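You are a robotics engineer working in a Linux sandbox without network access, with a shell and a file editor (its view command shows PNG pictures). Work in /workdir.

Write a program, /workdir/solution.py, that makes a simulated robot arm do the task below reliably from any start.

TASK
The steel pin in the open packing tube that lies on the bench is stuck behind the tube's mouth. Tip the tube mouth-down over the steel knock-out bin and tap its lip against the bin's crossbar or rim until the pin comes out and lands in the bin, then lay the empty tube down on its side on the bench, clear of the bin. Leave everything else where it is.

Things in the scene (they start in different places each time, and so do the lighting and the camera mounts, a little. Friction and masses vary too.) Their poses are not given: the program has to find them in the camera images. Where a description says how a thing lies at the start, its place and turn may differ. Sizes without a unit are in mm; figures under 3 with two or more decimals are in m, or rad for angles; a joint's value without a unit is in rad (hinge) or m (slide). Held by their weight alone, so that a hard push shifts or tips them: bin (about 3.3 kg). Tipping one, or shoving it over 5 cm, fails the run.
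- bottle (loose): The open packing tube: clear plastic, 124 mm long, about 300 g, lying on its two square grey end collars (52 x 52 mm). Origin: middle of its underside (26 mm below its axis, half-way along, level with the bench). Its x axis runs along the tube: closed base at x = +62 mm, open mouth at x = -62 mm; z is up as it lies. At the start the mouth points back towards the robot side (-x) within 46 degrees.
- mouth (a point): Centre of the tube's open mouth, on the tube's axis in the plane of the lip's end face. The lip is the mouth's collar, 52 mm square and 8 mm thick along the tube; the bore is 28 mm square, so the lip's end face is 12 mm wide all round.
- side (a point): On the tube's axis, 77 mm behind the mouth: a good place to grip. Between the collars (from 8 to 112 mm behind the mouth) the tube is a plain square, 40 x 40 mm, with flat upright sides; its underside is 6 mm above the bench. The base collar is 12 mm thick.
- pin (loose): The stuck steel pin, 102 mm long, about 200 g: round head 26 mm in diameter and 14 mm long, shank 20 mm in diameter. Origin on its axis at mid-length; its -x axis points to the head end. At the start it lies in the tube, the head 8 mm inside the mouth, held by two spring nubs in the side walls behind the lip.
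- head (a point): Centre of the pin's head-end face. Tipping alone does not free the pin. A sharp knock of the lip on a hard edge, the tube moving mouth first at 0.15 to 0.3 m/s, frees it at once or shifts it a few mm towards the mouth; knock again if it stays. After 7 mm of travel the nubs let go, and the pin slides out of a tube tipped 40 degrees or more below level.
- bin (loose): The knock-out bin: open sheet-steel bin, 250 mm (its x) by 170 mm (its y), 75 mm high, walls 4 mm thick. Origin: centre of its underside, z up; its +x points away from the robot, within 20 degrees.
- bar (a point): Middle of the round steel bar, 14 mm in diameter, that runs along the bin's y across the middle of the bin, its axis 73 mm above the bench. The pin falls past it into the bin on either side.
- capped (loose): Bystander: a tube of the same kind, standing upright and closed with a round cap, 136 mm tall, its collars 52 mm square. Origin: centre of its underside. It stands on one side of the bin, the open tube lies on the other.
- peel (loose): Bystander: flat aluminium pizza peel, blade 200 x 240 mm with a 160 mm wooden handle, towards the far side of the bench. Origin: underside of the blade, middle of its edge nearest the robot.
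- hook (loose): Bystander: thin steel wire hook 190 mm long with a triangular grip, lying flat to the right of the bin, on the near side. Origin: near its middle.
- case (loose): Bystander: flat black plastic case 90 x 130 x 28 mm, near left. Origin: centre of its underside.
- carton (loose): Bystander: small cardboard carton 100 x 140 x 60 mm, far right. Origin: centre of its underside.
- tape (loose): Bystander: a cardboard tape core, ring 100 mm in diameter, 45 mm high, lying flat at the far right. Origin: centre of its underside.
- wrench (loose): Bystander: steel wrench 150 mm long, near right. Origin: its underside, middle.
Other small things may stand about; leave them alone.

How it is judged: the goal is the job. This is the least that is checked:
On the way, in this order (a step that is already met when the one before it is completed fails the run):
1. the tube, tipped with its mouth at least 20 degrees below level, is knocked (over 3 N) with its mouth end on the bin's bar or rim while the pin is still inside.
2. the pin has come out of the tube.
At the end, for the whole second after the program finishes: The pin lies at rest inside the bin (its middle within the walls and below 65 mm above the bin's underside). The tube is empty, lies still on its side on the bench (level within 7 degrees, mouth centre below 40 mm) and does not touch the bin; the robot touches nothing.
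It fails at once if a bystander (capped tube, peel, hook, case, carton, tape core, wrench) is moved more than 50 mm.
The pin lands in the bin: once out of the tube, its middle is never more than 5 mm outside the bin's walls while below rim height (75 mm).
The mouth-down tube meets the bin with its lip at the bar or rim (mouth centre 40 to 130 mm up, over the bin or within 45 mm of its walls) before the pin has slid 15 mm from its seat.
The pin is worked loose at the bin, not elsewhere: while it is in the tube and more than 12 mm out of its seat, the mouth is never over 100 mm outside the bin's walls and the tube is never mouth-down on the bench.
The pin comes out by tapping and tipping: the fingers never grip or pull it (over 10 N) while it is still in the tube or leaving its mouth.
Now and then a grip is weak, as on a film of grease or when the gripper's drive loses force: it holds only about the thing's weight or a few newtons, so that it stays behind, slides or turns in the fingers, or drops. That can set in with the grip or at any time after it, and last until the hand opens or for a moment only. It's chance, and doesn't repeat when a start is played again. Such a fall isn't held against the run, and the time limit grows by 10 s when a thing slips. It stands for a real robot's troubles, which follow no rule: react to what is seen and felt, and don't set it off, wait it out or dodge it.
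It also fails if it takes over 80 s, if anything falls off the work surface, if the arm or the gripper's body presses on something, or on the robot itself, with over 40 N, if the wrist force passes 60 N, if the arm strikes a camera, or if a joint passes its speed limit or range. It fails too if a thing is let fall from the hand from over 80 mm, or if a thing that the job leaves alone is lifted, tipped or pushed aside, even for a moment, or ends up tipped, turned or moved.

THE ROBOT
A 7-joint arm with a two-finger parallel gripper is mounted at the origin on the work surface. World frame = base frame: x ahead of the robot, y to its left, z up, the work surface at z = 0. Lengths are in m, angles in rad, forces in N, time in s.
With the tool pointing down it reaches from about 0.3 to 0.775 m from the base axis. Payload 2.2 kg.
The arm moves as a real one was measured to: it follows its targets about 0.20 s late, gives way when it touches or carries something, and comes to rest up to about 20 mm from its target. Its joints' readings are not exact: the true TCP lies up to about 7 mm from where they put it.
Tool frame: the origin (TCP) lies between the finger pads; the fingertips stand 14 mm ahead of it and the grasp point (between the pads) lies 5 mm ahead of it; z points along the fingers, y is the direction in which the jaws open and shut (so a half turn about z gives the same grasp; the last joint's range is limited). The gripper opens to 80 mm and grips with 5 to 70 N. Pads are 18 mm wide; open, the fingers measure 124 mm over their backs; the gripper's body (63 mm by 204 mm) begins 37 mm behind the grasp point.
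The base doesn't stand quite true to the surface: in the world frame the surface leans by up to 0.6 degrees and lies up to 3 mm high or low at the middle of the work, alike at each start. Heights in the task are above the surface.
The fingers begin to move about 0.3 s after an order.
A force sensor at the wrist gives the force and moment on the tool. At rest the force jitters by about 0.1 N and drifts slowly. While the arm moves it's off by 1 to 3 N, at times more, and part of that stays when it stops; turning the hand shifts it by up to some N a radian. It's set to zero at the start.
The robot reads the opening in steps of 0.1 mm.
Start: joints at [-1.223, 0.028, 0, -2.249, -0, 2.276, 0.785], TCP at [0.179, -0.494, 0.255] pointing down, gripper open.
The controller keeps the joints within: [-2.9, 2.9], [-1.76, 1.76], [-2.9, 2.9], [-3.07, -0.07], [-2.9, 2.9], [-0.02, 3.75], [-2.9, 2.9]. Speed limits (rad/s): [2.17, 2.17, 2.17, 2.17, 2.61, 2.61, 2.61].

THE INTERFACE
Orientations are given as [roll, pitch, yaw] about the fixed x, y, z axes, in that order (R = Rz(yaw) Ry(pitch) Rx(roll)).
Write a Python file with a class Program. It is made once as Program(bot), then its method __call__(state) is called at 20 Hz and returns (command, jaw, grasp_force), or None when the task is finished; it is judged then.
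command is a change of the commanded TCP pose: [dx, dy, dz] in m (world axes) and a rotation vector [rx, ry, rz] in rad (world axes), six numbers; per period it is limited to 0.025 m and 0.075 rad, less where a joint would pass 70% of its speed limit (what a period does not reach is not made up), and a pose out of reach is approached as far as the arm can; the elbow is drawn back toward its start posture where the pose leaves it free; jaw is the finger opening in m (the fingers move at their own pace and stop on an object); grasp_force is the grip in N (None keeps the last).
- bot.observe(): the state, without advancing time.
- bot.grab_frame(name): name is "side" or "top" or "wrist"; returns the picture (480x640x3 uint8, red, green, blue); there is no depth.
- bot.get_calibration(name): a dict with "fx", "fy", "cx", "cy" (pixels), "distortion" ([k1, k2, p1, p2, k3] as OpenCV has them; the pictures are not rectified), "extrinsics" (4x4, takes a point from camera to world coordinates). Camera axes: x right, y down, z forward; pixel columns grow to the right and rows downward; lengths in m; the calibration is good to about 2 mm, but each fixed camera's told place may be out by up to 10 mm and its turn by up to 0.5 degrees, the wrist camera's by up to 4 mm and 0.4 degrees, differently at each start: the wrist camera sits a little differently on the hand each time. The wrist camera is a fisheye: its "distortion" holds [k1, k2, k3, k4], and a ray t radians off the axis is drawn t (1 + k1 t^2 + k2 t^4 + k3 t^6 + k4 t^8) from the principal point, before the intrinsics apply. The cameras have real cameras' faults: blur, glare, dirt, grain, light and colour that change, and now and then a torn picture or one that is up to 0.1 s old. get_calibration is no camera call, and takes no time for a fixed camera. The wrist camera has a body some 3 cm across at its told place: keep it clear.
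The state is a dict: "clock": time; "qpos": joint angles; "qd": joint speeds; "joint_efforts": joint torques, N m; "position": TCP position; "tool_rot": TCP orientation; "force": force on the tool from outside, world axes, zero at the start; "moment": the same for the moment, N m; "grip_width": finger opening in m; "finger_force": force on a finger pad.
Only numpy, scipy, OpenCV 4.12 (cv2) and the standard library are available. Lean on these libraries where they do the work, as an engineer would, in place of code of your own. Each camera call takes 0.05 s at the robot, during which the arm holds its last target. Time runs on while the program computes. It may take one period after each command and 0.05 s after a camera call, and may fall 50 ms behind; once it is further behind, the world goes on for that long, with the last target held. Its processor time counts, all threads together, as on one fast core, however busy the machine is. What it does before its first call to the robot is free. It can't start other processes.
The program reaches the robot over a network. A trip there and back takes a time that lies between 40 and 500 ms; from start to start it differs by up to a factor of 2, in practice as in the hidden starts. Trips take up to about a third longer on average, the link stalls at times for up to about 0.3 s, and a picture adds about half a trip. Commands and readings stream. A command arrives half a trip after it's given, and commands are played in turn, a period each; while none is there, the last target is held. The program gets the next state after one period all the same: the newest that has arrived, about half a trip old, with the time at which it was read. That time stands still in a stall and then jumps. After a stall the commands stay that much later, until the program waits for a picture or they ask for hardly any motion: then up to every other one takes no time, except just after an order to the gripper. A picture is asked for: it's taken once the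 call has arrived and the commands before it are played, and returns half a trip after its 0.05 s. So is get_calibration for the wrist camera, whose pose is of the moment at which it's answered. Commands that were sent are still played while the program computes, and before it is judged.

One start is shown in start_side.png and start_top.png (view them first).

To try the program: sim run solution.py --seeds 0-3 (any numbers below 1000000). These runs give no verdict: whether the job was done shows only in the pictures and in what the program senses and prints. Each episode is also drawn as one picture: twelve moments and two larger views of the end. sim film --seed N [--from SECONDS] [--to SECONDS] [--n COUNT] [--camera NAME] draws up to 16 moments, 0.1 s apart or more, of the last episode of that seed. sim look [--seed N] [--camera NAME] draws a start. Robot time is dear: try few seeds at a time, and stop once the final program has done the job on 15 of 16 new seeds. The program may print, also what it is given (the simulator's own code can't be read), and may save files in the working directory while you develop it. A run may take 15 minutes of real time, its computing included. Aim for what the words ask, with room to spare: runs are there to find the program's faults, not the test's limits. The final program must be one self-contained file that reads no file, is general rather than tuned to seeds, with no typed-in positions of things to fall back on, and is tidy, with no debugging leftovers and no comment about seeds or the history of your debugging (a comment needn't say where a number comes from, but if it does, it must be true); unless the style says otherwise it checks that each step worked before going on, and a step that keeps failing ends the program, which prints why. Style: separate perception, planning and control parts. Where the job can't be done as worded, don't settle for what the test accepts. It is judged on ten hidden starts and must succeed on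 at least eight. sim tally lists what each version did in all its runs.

View /workdir/start_side.png

View /workdir/start_top.png

```bash
cd /workdir; ls -la; sim --help; nproc; python3 -c "import sys,scipy,cv2;print(sys.version,scipy.__version__,cv2.__version__)"; pip list 2>/dev/null
```

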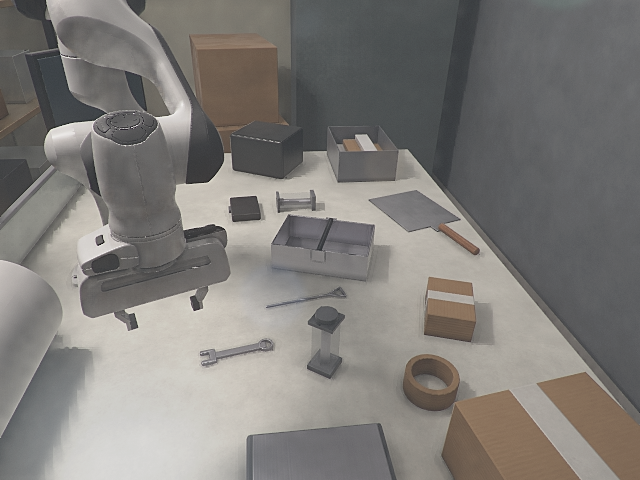

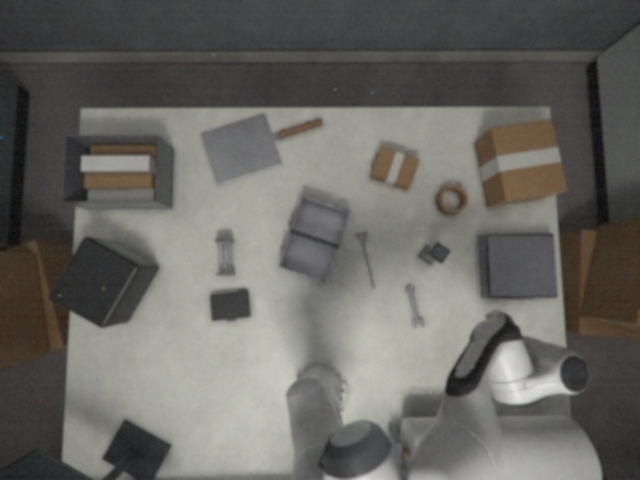

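```text
total 744
drwxr-xr-x  3 agent agent   4096 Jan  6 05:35 .
drwxr-xr-x 23 root  root    4096 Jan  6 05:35 ..
drwxr-xr-x  2 agent agent   4096 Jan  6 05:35 pics
-rw-r--r--  1 agent agent 385837 Jan  1  1970 start_side.png
-rw-r--r--  1 agent agent 356838 Jan  1  1970 start_top.png
usage: sim [-h] {run,look,film,tally} ...

positional arguments:
  {run,look,film,tally}

options:
  -h, --help            show this help message and exit
4
3.13.15 (main, Aug  5 2026, 12:25:43) [GCC 15.3.0] 1.16.1 4.12.0
```

```bash
cd /workdir; ls -la pics; for c in run look film tally; do sim $c --help; done; sim tally
```

```bash
cd /workdir; for s in 1 2 3 4 5 6; do sim look --seed $s --camera top; done; sim look --seed 1 --camera wrist; ls pics
```

```text
total 8
drwxr-xr-x 2 agent agent 4096 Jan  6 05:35 .
drwxr-xr-x 3 agent agent 4096 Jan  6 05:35 ..
usage: sim run [-h] [--seeds SEEDS] [--film] program

positional arguments:
  program

options:
  -h, --help     show this help message and exit
  --seeds SEEDS
  --film
usage: sim look [-h] [--seed SEED] [--camera CAMERA]

options:
  -h, --help       show this help message and exit
  --seed SEED
  --camera CAMERA
usage: sim film [-h] [--seed SEED] [--from START] [--to STOP] [--n N]
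                [--camera CAMERA]

options:
  -h, --help       show this help message and exit
  --seed SEED
  --from START
  --to STOP
  --n N
  --camera CAMERA
usage: sim tally [-h] [program]

positional arguments:
  program

options:
  -h, --help  show this help message and exit
no runs yet
```

```text
picture: /workdir/pics/look_1.png
picture: /workdir/pics/look_2.png
picture: /workdir/pics/look_3.png
picture: /workdir/pics/look_4.png
picture: /workdir/pics/look_5.png
picture: /workdir/pics/look_6.png
picture: /workdir/pics/look_7.png
look_1.png
look_2.png
look_3.png
look_4.png
look_5.png
look_6.png
look_7.png
```

```bash
cd /workdir; python3 -c "
import cv2,numpy as np
im=[cv2.imread(f'pics/look_{i}.png') for i in range(1,7)]
print(im[0].shape)
cv2.imwrite('m.png',np.vstack([np.hstack(im[:3]),np.hstack(im[3:])]))"
```

View /workdir/m.png

View /workdir/pics/look_7.png

```text
(480, 640, 3)
```

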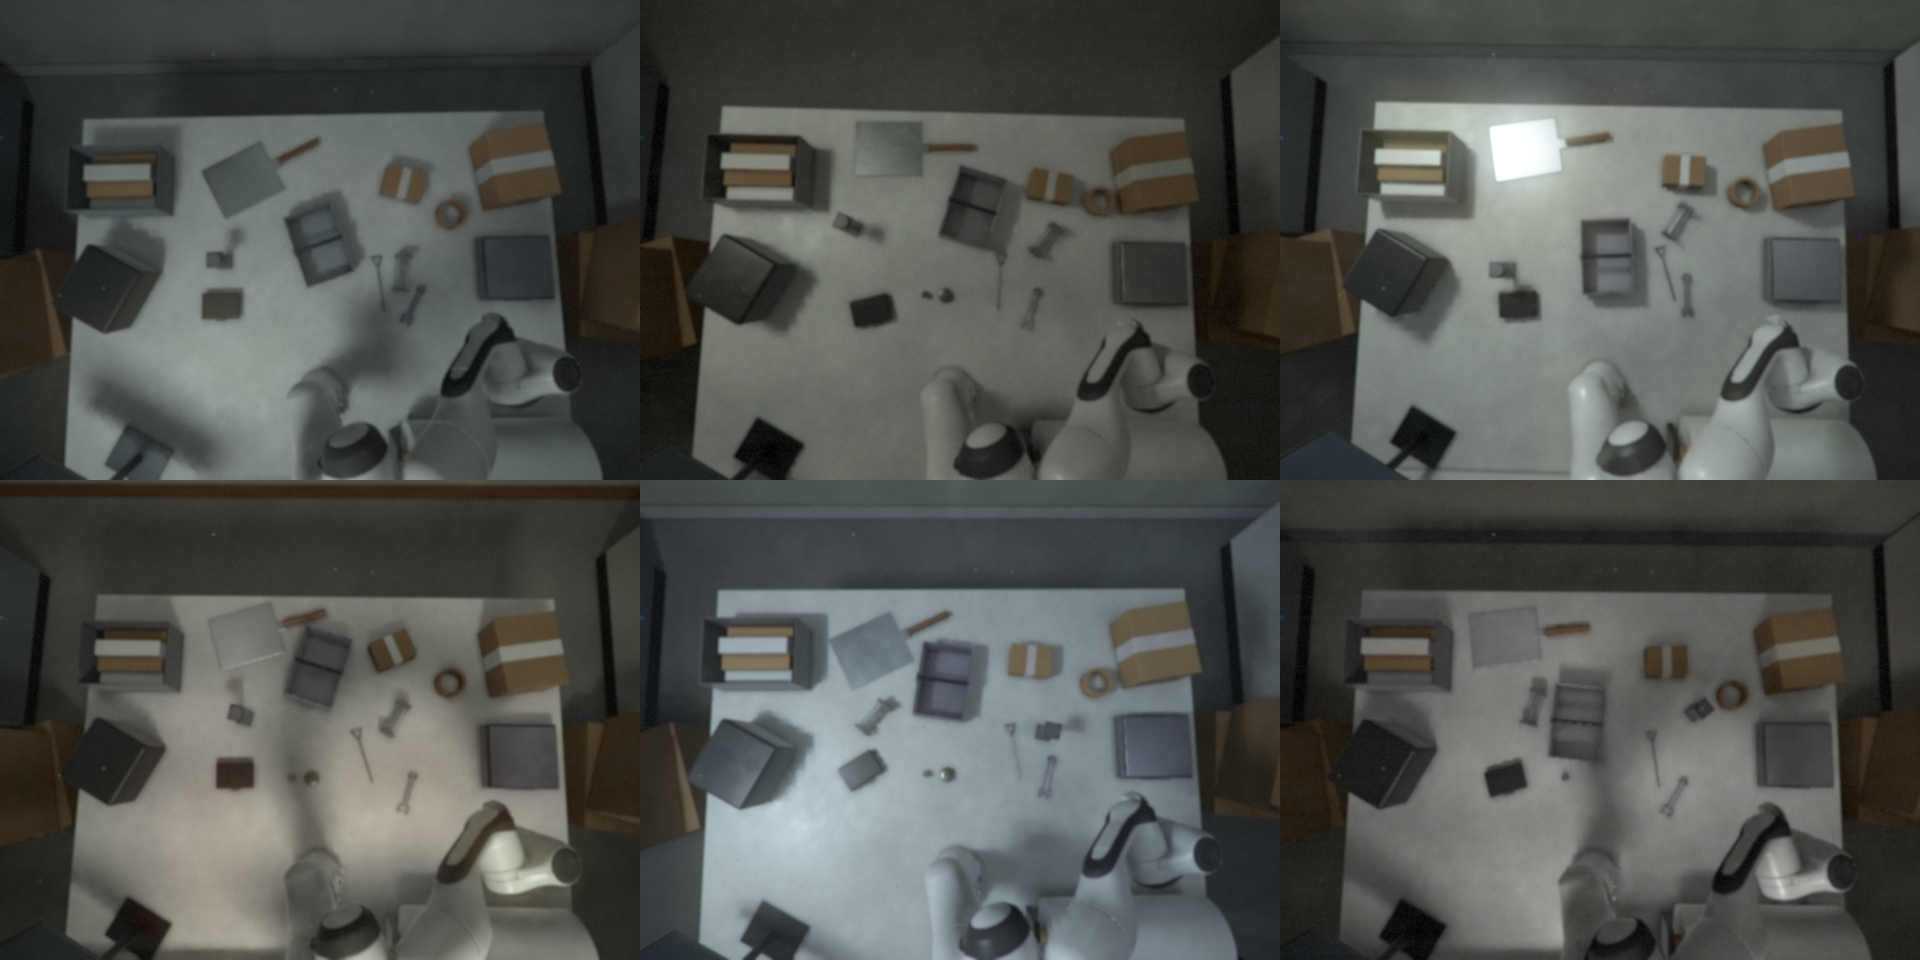

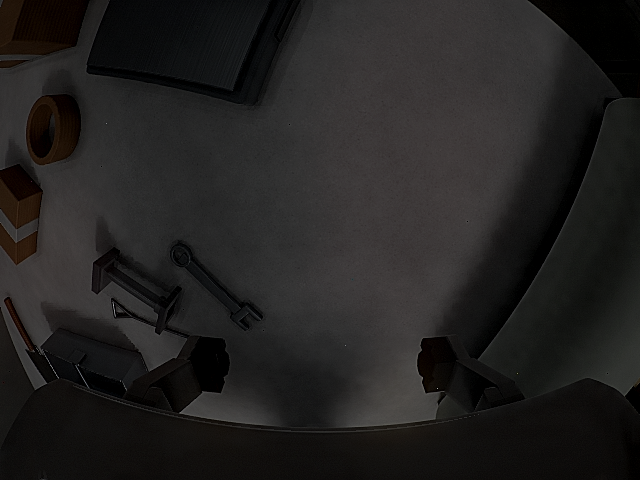

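```bash
cd /workdir; mkdir -p data; cat > probe0.py <<'E'
import numpy as np, pickle, time, os
class Program:
    def __init__(s,bot):
        s.bot=bot
    def __call__(s,st):
        b=s.bot; d={'st':st}
        for n in('top','side','wrist'):
            t=b.observe()['clock']
            d[n]=[b.grab_frame(n) for _ in range(2)]
            t1=b.observe()['clock']
            d[n+'_cal']=b.get_calibration(n)
            print(n,t,t1,b.observe()['clock'])
        i=len([f for f in os.listdir('/workdir/data') if f.startswith('s0_')])
        pickle.dump(d,open(f'/workdir/data/s0_{time.time():.3f}.pkl','wb'))
        np.set_printoptions(precision=4,suppress=True)
        print(st)
        for n in('top','side','wrist'): print(d[n+'_cal'])
        return None
E
sim run probe0.py --seeds 1-2; ls data pics
```

```text
seed 1: ran (4.46 s)
  peaks (forces smoothed over 0.04 s; joint_speed as a share of its limit): {'wrist_N': 0.09, 'joint_speed': 0.0}
  printed:
    top 0.0 0.775 0.775
    side 0.775 1.7333 1.7333
    wrist 1.7333 2.7083 3.0167
    {'clock': 0.0, 'qpos': array([-1.2231,  0.0299,  0.0001, -2.2539,  0.    ,  2.276 ,  0.7854]), 'qd': array([-0.0014, -0.0003,  0.0016,  0.0012,  0.0009,  0.0012,  0.0007]), 'joint_efforts': array([  0.2308, -30.067 ,   0.3094,  21.8261,   0.4974,   2.564 ,
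             0.0336]), 'position': array([ 0.1782, -0.4914,  0.2513]), 'tool_rot': array([-3.1416,  0.0078, -1.223 ]), 'force': array([0., 0., 0.]), 'moment': array([ 0.0031, -0.007 ,  0.0021]), 'finger_force': 0.0, 'grip_width': 0.080512}
    {'fx': 349.3333333333333, 'fy': 349.3333333333333, 'cx': 323.3933333333334, 'cy': 243.5, 'distortion': array([0., 0., 0., 0., 0.]), 'extrinsics': array([[-0.02  , -0.9951,  0.0971,  0.3716],
           [-0.9998,  0.0196, -0.0045, -0.0061],
           [ 0.0025, -0.0972, -0.9953,  1.2301],
           [ 0.    ,  0.    ,  0.    ,  1.    ]])}
    {'fx': 457.9133333333333, 'fy': 457.9133333333333, 'cx': 319.5, 'cy': 239.5, 'distortion': array([0., 0., 0., 0., 0.]), 'extrinsics': array([[ 0.9883, -0.1039,  0.1116,  0.3605],
           [-0.1495, -0.5142,  0.8446, -1.017 ],
           [-0.0303, -0.8514, -0.5237,  0.688 ],
           [ 0.    ,  0.    ,  0.    ,  1.    ]])}
    {'fx': 300.404, 'fy': 300.516, 'cx': 325.276, 'cy': 246.596, 'distortion': array([-0.0252,  0.004 , -0.0042,  0.0007]), 'extrinsics': array([[-0.9402, -0.3161, -0.1268,  0.2067],
           [-0.3406,  0.8718,  0.3521, -0.5683],
           [-0.0008,  0.3742, -0.9273,  0.33  ],
           [ 0.    ,  0.    ,  0.    ,  1.    ]])}
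seed 2: ran (3.38 s)
  peaks (forces smoothed over 0.04 s; joint_speed as a share of its limit): {'wrist_N': 0.09, 'joint_speed': 0.0}
  printed:
    top 0.0 0.55 0.55
    side 0.55 1.1833 1.1833
    wrist 1.1833 1.8083 1.9917
    {'clock': 0.0, 'qpos': array([-1.2231,  0.0299,  0.0001, -2.2539, -0.    ,  2.2761,  0.7854]), 'qd': array([ 0.001 ,  0.0004,  0.0008, -0.0014,  0.0007,  0.0003,  0.0002]), 'joint_efforts': array([  0.2258, -30.097 ,   0.2604,  21.7867,   0.4772,   2.5537,
            -0.0013]), 'position': array([ 0.1782, -0.4914,  0.2514]), 'tool_rot': array([ 3.1416,  0.0077, -1.2229]), 'force': array([0., 0., 0.]), 'moment': array([ 0.0008,  0.004 , -0.0022]), 'finger_force': 0.0, 'grip_width': 0.080512}
    {'fx': 349.3333333333333, 'fy': 349.3333333333333, 'cx': 323.3933333333334, 'cy': 243.5, 'distortion': array([0., 0., 0., 0., 0.]), 'extrinsics': array([[ 0.0141, -0.9954,  0.0943,  0.3866],
           [-0.9994, -0.0171, -0.0315,  0.009 ],
           [ 0.0329, -0.0938, -0.9951,  1.2397],
           [ 0.    ,  0.    ,  0.    ,  1.    ]])}
    {'fx': 457.9133333333333, 'fy': 457.9133333333333, 'cx': 319.5, 'cy': 239.5, 'distortion': array([0., 0., 0., 0., 0.]), 'extrinsics': array([[ 0.9896, -0.0701,  0.1256,  0.358 ],
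           [-0.1435, -0.536 ,  0.8319, -1.0105],
           [ 0.009 , -0.8413, -0.5405,  0.7104],
           [ 0.    ,  0.    ,  0.    ,  1.    ]])}
    {'fx': 300.404, 'fy': 300.516, 'cx': 325.276, 'cy': 246.596, 'distortion': array([-0.0252,  0.004 , -0.0042,  0.0007]), 'extrinsics': array([[-0.9402, -0.3161, -0.1268,  0.2067],
           [-0.3406,  0.8718,  0.3521, -0.5683],
           [-0.0008,  0.3742, -0.9273,  0.33  ],
           [ 0.    ,  0.    ,  0.    ,  1.    ]])}
2 run
data:
s0_1799213805.681.pkl
s0_1799213806.688.pkl

pics:
look_1.png
look_2.png
look_3.png
look_4.png
look_5.png
look_6.png
look_7.png
```

```bash
cd /workdir; cat > v0.py <<'E'
import pickle,glob,cv2,numpy as np
rows=[]
for f in sorted(glob.glob('data/s0_*')):
    d=pickle.load(open(f,'rb'))
    r=[]
    for n in('top','side','wrist'):
        im=d[n][0].astype(np.float32); im=np.clip(im*200/np.percentile(im,97),0,255).astype(np.uint8)
        r.append(im[...,::-1])
    rows.append(np.hstack(r))
cv2.imwrite('m.png',np.vstack(rows))
E
python3 v0.py; mkdir -p looks; time (for s in $(seq 10 33); do p=$(sim look --seed $s --camera top | cut -d' ' -f2); mv $p looks/top_$s.png; done)
```

View /workdir/m.png

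```text

real	0m46.576s
user	0m0.626s
sys	0m0.162s
```

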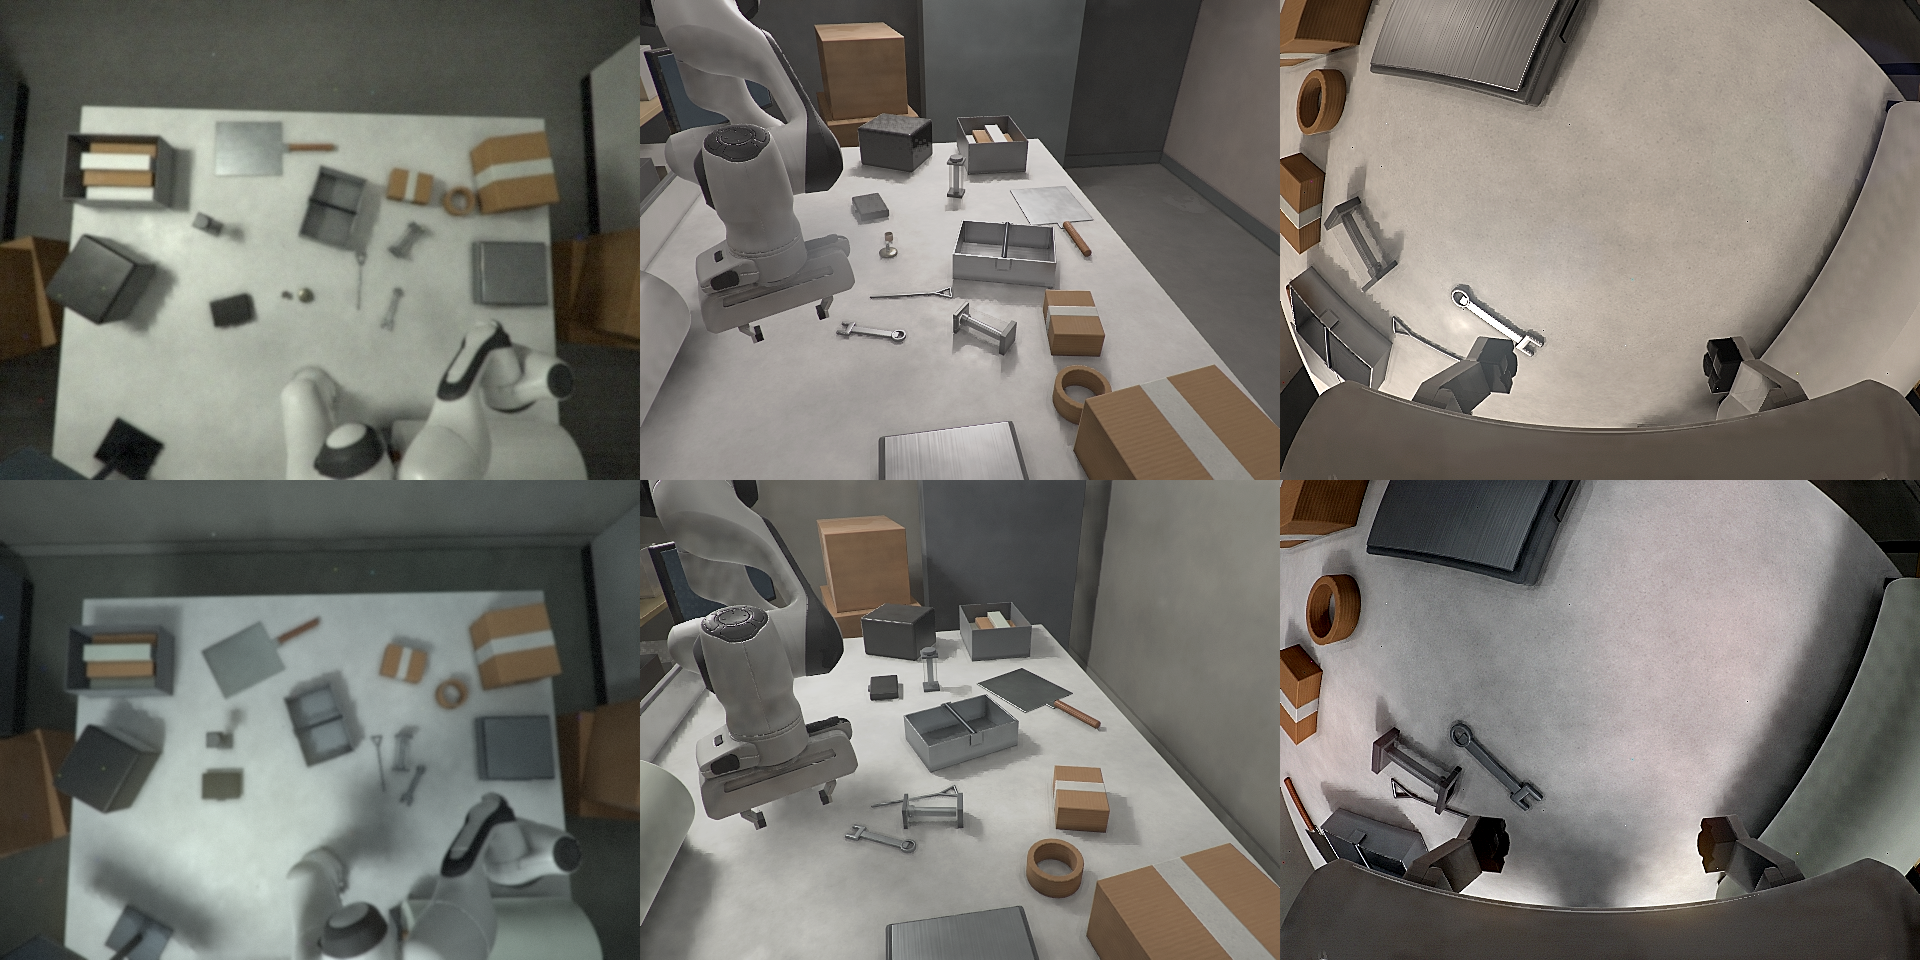

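```bash
cd /workdir; cat > kin.py <<'E'
import numpy as np
from scipy.spatial.transform import Rotation as Rot
DH=[(0,.333,0),(0,0,-np.pi/2),(0,.316,np.pi/2),(.0825,0,np.pi/2),(-.0825,.384,-np.pi/2),(0,0,np.pi/2),(.088,0,np.pi/2)]
LO=np.array([-2.9,-1.76,-2.9,-3.07,-2.9,-.02,-2.9]);HI=np.array([2.9,1.76,2.9,-.07,2.9,3.75,2.9])
Q0=np.array([-1.223,0.028,0,-2.249,0,2.276,.785])
def fk(q):
    T=np.eye(4);F=[]
    for (a,d,al),t in zip(DH,q):
        ca,sa,c,s=np.cos(al),np.sin(al),np.cos(t),np.sin(t)
        T=T@np.array([[c,-s,0,a],[s*ca,c*ca,-sa,-sa*d],[s*sa,c*sa,ca,ca*d],[0,0,0,1]]);F.append(T)
    E=np.eye(4);E[:3,:3]=Rot.from_euler('z',-np.pi/4).as_matrix();E[2,3]=.2104
    return T@E,F
def jac(q):
    T,F=fk(q)
    return T,np.array([np.r_[np.cross(f[:3,2],T[:3,3]-f[:3,3]),f[:3,2]] for f in F]).T
def go(q,p,R,n=60):
    T,_=fk(q);p0=T[:3,3];R0=Rot.from_matrix(T[:3,:3]);w=(R*R0.inv()).as_rotvec();Q=[]
    for s in np.linspace(0,1,n):
        for it in range(3):
            T,J=jac(q)
            e=np.r_[p0+s*(p-p0)-T[:3,3],(Rot.from_rotvec(s*w)*R0*Rot.from_matrix(T[:3,:3]).inv()).as_rotvec()]
            Ji=J.T@np.linalg.inv(J@J.T+1e-5*np.eye(6))
            q=np.clip(q+Ji@e+(np.eye(7)-Ji@J)@(Q0-q)*.03,LO,HI)
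        Q.append(q)
    return q,np.array(Q),np.linalg.norm(e)
def tool(yaw,th): return Rot.from_euler('z',yaw)*Rot.from_euler('y',-th)*Rot.from_euler('x',np.pi)
if __name__=='__main__':
    np.set_printoptions(precision=2,suppress=True,linewidth=150)
    print(fk([-1.2231,0.0299,0.0001,-2.2539,0,2.276,0.7854])[0][:3,3]*1000)
    for az in (0,45,70,90,110,-45,-70,-90,-110):
      for x in (.48,.6,.72):
        q,_,_=go(Q0,np.array([.55,-.2*np.sign(az),.2]),tool(0,0))
        q,_,_=go(q,np.array([x,0,.2]),tool(np.radians(az),0))
        q,Q,e=go(q,np.array([x,0,.16]),tool(np.radians(az),np.radians(70)))
        F=fk(q)[1]
        print(az,x,q,'err %.3f'%e,'marg %.2f'%np.minimum(Q-LO,HI-Q).min(),'maxrate %.1f'%(np.abs(np.diff(Q,axis=0)).max()*60/1.22),'wrist',F[4][:3,3],F[6][:3,3])
E
python3 kin.py
cat > coarse.py <<'E'
import cv2,numpy as np,glob,time
E0=np.array([[0,-.9954,.0955,.38],[-1,0,0,0],[0,-.0955,-.9954,1.235],[0,0,0,1]])
def proj(P):
    c=(P-E0[:3,3])@E0[:3,:3]; return np.stack([349.33*c[...,0]/c[...,2]+323.4,349.33*c[...,1]/c[...,2]+243.5],-1)
S=.003
xs=np.arange(.2,.95,S);ys=np.arange(-.55,.55,S)
def rect(im,z):
    X,Y=np.meshgrid(xs,ys);m=proj(np.stack([X,Y,0*X+z],-1)).astype(np.float32)
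    return cv2.remap(im,m,None,cv2.INTER_LINEAR)
if __name__=='__main__':
    out=[]
    for f in sorted(glob.glob('looks/top_*')):
        im=cv2.imread(f).astype(np.float32);r=rect(im,.04);r=np.clip(r*210/np.percentile(r,90),0,255)
        out.append(r.transpose(1,0,2)[::-1,::-1].astype(np.uint8))
    cv2.imwrite('m.png',np.vstack([np.hstack(out[i:i+4]) for i in range(0,24,4)]))
E
python3 coarse.py
```

View /workdir/m.png

```text
[ 178.15 -491.39  246.54]
0 0.48 [-0.38  0.45  0.36 -3.01  0.01  3.75  0.62] err 0.920 marg 0.00 maxrate 55.6 wrist [0.18 0.01 0.2 ] [0.26 0.   0.22]
0 0.6 [-0.25  0.62  0.26 -2.53  0.02  3.75  0.62] err 0.619 marg 0.00 maxrate 3.9 wrist [0.33 0.01 0.16] [0.41 0.   0.21]
0 0.72 [-0.16  0.82  0.19 -2.02  0.03  3.75  0.62] err 0.311 marg 0.00 maxrate 1.9 wrist [0.48 0.01 0.15] [0.54 0.   0.22]
45 0.48 [-0.75  0.17  0.47 -2.6   1.89  2.15 -1.99] err 0.000 marg 0.47 maxrate 2.6 wrist [ 0.34 -0.1   0.31] [ 0.34 -0.14  0.23]
45 0.6 [-1.48  1.43  1.17 -2.32 -0.74  3.21 -0.2 ] err 0.000 marg 0.33 maxrate 1.6 wrist [ 0.4  -0.1   0.19] [ 0.46 -0.14  0.23]
45 0.72 [-1.2   1.51  1.25 -1.92 -0.47  3.07 -0.39] err 0.000 marg 0.25 maxrate 1.5 wrist [ 0.51 -0.09  0.2 ] [ 0.58 -0.14  0.23]
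70 0.48 [-1.    0.35  0.64 -2.41  1.28  2.05 -1.84] err 0.000 marg 0.58 maxrate 1.8 wrist [ 0.38 -0.15  0.3 ] [ 0.41 -0.19  0.23]
70 0.6 [-1.47  1.42  1.29 -2.14 -0.16  2.6  -0.83] err 0.000 marg 0.34 maxrate 1.3 wrist [ 0.45 -0.15  0.24] [ 0.53 -0.19  0.23]
70 0.72 [-1.09  1.34  1.19 -1.65  0.12  2.44 -0.97] err 0.000 marg 0.42 maxrate 0.9 wrist [ 0.57 -0.15  0.25] [ 0.65 -0.19  0.23]
90 0.48 [-1.28  0.65  0.95 -2.24  0.69  2.03 -1.61] err 0.000 marg 0.63 maxrate 1.5 wrist [ 0.42 -0.18  0.29] [ 0.48 -0.2   0.23]
90 0.6 [-1.26  1.2   1.16 -1.85  0.14  2.12 -1.14] err 0.000 marg 0.56 maxrate 1.0 wrist [ 0.52 -0.19  0.26] [ 0.6  -0.2   0.23]
90 0.72 [-0.83  1.27  0.96 -1.23  0.28  1.88 -1.14] err 0.000 marg 0.49 maxrate 0.9 wrist [ 0.64 -0.19  0.26] [ 0.72 -0.2   0.23]
110 0.48 [-1.29  0.93  1.05 -2.02  0.22  1.81 -1.42] err 0.000 marg 0.63 maxrate 1.3 wrist [ 0.47 -0.19  0.28] [ 0.55 -0.19  0.23]
110 0.6 [-0.98  1.15  0.98 -1.5   0.18  1.65 -1.29] err 0.000 marg 0.61 maxrate 0.9 wrist [ 0.59 -0.2   0.27] [ 0.67 -0.19  0.23]
110 0.72 [-0.57  1.37  0.79 -0.76  0.25  1.36 -1.22] err 0.043 marg 0.00 maxrate 30.5 wrist [ 0.68 -0.2   0.27] [ 0.76 -0.18  0.23]
-45 0.48 [-0.96  0.42  1.22 -2.63 -2.05  1.75  2.9 ] err 0.526 marg 0.00 maxrate 5.4 wrist [0.33 0.09 0.3 ] [0.34 0.14 0.23]
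-45 0.6 [-0.82  0.72  1.07 -2.29 -2.2   1.69  2.9 ] err 0.302 marg 0.00 maxrate 3.6 wrist [0.43 0.08 0.29] [0.46 0.14 0.23]
-45 0.72 [-0.23  0.69  0.45 -1.83 -2.    2.05  2.9 ] err 0.254 marg 0.00 maxrate 2.6 wrist [0.55 0.08 0.29] [0.58 0.14 0.23]
-70 0.48 [ 0.01  0.3   0.37 -2.4  -1.45  1.78  2.9 ] err 0.559 marg 0.00 maxrate 1.9 wrist [0.38 0.15 0.31] [0.41 0.19 0.23]
-70 0.6 [ 0.28  0.51  0.01 -2.03 -1.42  1.89  2.9 ] err 0.390 marg 0.00 maxrate 1.5 wrist [0.49 0.15 0.3 ] [0.53 0.19 0.23]
-70 0.72 [ 0.45  0.81 -0.27 -1.56 -1.23  2.01  2.9 ] err 0.155 marg 0.00 maxrate 1.1 wrist [0.6  0.14 0.29] [0.65 0.19 0.23]
-90 0.48 [ 0.77  0.44 -0.42 -2.21 -0.96  1.81  2.9 ] err 0.461 marg 0.00 maxrate 2.7 wrist [0.43 0.17 0.3 ] [0.48 0.2  0.23]
-90 0.6 [ 0.97  0.84 -0.79 -1.82 -0.65  1.97  2.9 ] err 0.138 marg 0.00 maxrate 1.9 wrist [0.53 0.18 0.28] [0.6  0.2  0.23]
-90 0.72 [ 0.5   1.04 -0.37 -1.19 -0.85  1.7   2.9 ] err 0.037 marg 0.00 maxrate 0.8 wrist [0.65 0.18 0.28] [0.72 0.2  0.23]
-110 0.48 [ 1.32  0.97 -1.08 -2.02 -0.18  1.82  2.9 ] err 0.052 marg 0.00 maxrate 3.8 wrist [0.47 0.19 0.28] [0.55 0.19 0.23]
-110 0.6 [ 0.87  1.03 -0.81 -1.5  -0.34  1.62  2.9 ] err 0.067 marg 0.00 maxrate 1.5 wrist [0.59 0.19 0.28] [0.67 0.19 0.23]
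-110 0.72 [ 0.22  1.76 -0.91 -0.07  0.05  0.57  2.82] err 1.366 marg 0.00 maxrate 30.7 wrist [0.68 0.13 0.18] [0.72 0.08 0.13]
```

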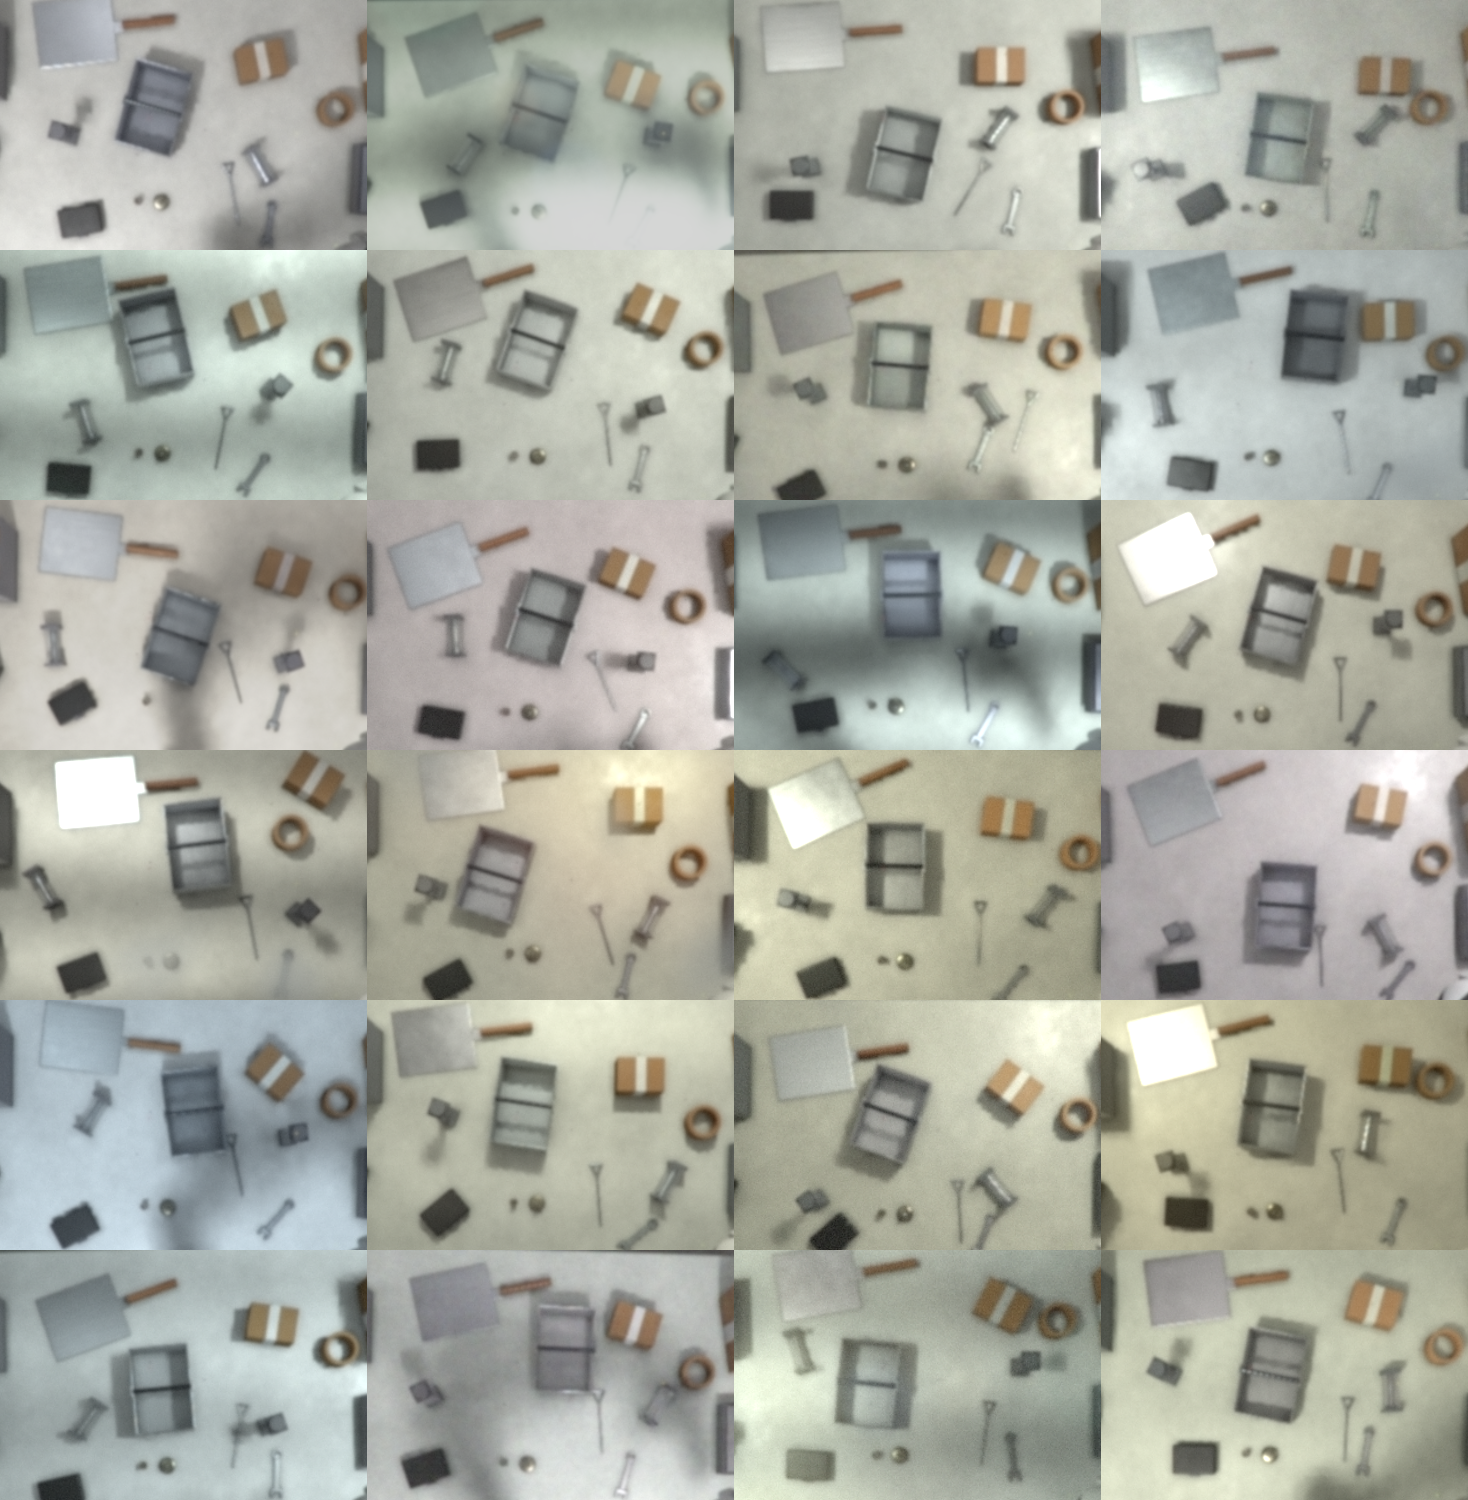

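```bash
cd /workdir; cat > det0.py <<'E'
import cv2,numpy as np,glob,time
from scipy import ndimage
S=.004
xs=np.arange(.15,1.0,S);ys=np.arange(-.6,.6,S)
def plane(im,E,z):
    X,Y=np.meshgrid(xs,ys);c=(np.stack([X,Y,0*X+z],-1)-E[:3,3])@E[:3,:3]
    m=np.stack([349.33*c[...,0]/c[...,2]+323.4,349.33*c[...,1]/c[...,2]+243.5],-1).astype(np.float32)
    return cv2.remap(im,m,None,cv2.INTER_LINEAR,borderMode=cv2.BORDER_REPLICATE)
def templ(rects,half,yaw):
    n=int(np.hypot(*half)/S)+1;k=3
    g=(np.arange((2*n+1)*k)-((2*n+1)*k-1)/2)*S/k;X,Y=np.meshgrid(g,g)
    u=np.abs;c,s=np.cos(yaw),np.sin(yaw);U=c*X+s*Y;V=-s*X+c*Y
    T=np.zeros_like(U,np.float32)
    for x0,hx,hy,v in rects: T[(u(U-x0)<hx)&(u(V)<hy)]=v
    M=((u(U)<half[0])&(u(V)<half[1])).astype(np.float32)
    r=lambda a:cv2.resize(a,(2*n+1,)*2,interpolation=cv2.INTER_AREA)
    return cv2.GaussianBlur(r(T),(0,0),1.),r(M)
def band(a,s): return a-cv2.GaussianBlur(a,(0,0),s)
def search(L,rects,half,yaws,floor,s):
    L=band(L,s);best=np.full(L.shape,-9,np.float32);arg=np.zeros(L.shape)
    for y in yaws:
        T,M=templ(rects,half,y);T=band(T,s)*M;T/=np.linalg.norm(T)
        sc=cv2.filter2D(L,-1,T)/np.sqrt(cv2.filter2D(L*L,-1,M)+floor**2*M.sum())
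        arg[sc>best]=y;best=np.maximum(best,sc)
    X,Y=np.meshgrid(xs,ys);R=np.hypot(X,Y)
    pk=(best==ndimage.maximum_filter(best,15))&(R>.3)&(R<.8)&(X>.3)&(abs(Y)<.5)
    o=np.argsort(-best[pk])[:5]
    return np.c_[X[pk],Y[pk],arg[pk],best[pk]][o]
BIN=[(0,.125,.085,-1),(0,.115,.075,-.7),(0,.007,.085,-1.6)]
TUBE=[(0,.062,.02,-.5),(0,.062,.011,-.8),(-.057,.006,.026,-1),(.055,.007,.026,-1)]
def detect(rgb,E):
    g=np.log(cv2.GaussianBlur(rgb.astype(np.float32).mean(2),(0,0),.7)+5)
    b=search(plane(g,E,.075),BIN,(.15,.11),np.radians(np.arange(-24,25,4)),.02,5)
    t=search(plane(g,E,.035),TUBE,(.08,.045),np.radians(np.arange(-50,51,10)),.02,7)
    return b,t
if __name__=='__main__':
    import coarse
    np.set_printoptions(precision=2,suppress=True);out=[]
    for f in sorted(glob.glob('looks/top_*'))+[f'pics/look_{i}.png' for i in(1,2,4,6)]:
        im=cv2.imread(f);t0=time.process_time();b,t=detect(im,coarse.E0);print(f,b[:2,3],t[:,3],round(time.process_time()-t0,2))
        r=plane(im.astype(np.float32),coarse.E0,.05);r=np.clip(r*210/np.percentile(r,90),0,255).astype(np.uint8)
        for p,sz,col in((b[0],(.25,.17),(0,255,0)),(t[0],(.124,.052),(0,0,255)),(t[1],(.124,.052),(255,0,0))):
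            cv2.polylines(r,[cv2.boxPoints((((p[0]-xs[0])/S,(p[1]-ys[0])/S),(sz[0]/S,sz[1]/S),np.degrees(p[2]))).round().astype(int)],True,col)
        out.append(r.transpose(1,0,2)[::-1,::-1])
    cv2.imwrite('m.png',np.vstack([np.hstack(out[i:i+4]) for i in range(0,28,4)]))
E
python3 det0.py
```

View /workdir/m.png

```text
looks/top_10.png [0.49 0.41] [0.8  0.74 0.73 0.69 0.67] 0.27
looks/top_11.png [0.67 0.51] [0.68 0.67 0.65 0.63 0.63] 0.14
looks/top_12.png [0.48 0.42] [0.7  0.68 0.67 0.66 0.64] 0.14
looks/top_13.png [0.65 0.43] [0.78 0.77 0.77 0.64 0.63] 0.13
looks/top_14.png [0.45 0.34] [0.76 0.75 0.74 0.65 0.65] 0.14
looks/top_15.png [0.47 0.37] [0.71 0.68 0.67 0.67 0.64] 0.14
looks/top_16.png [0.67 0.49] [0.76 0.73 0.72 0.72 0.68] 0.14
looks/top_17.png [0.75 0.57] [0.85 0.72 0.72 0.69 0.62] 0.14
looks/top_18.png [0.7 0.5] [0.8  0.77 0.74 0.72 0.69] 0.14
looks/top_19.png [0.59 0.43] [0.77 0.75 0.74 0.71 0.65] 0.14
looks/top_20.png [0.65 0.52] [0.79 0.75 0.74 0.66 0.64] 0.14
looks/top_21.png [0.49 0.42] [0.8  0.76 0.72 0.72 0.71] 0.14
looks/top_22.png [0.5  0.37] [0.74 0.72 0.63 0.62 0.6 ] 0.13
looks/top_23.png [0.58 0.47] [0.72 0.69 0.67 0.66 0.66] 0.14
looks/top_24.png [0.5  0.37] [0.8  0.75 0.72 0.69 0.67] 0.14
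looks/top_25.png [0.51 0.43] [0.77 0.75 0.74 0.62 0.61] 0.14
looks/top_26.png [0.67 0.5 ] [0.77 0.74 0.74 0.74 0.73] 0.14
looks/top_27.png [0.53 0.42] [0.71 0.69 0.68 0.67 0.65] 0.14
looks/top_28.png [0.48 0.4 ] [0.84 0.74 0.73 0.67 0.67] 0.14
looks/top_29.png [0.44 0.35] [0.73 0.73 0.7  0.68 0.67] 0.14
looks/top_30.png [0.64 0.45] [0.77 0.72 0.7  0.67 0.66] 0.14
looks/top_31.png [0.55 0.48] [0.77 0.71 0.7  0.63 0.6 ] 0.14
looks/top_32.png [0.55 0.46] [0.82 0.77 0.76 0.75 0.73] 0.14
looks/top_33.png [0.52 0.43] [0.82 0.75 0.74 0.7  0.7 ] 0.14
pics/look_1.png [0.66 0.51] [0.77 0.76 0.75 0.68 0.64] 0.14
pics/look_2.png [0.72 0.52] [0.79 0.71 0.7  0.66 0.65] 0.14
pics/look_4.png [0.72 0.57] [0.82 0.76 0.71 0.71 0.7 ] 0.14
pics/look_6.png [0.69 0.52] [0.73 0.72 0.71 0.71 0.7 ] 0.14
```

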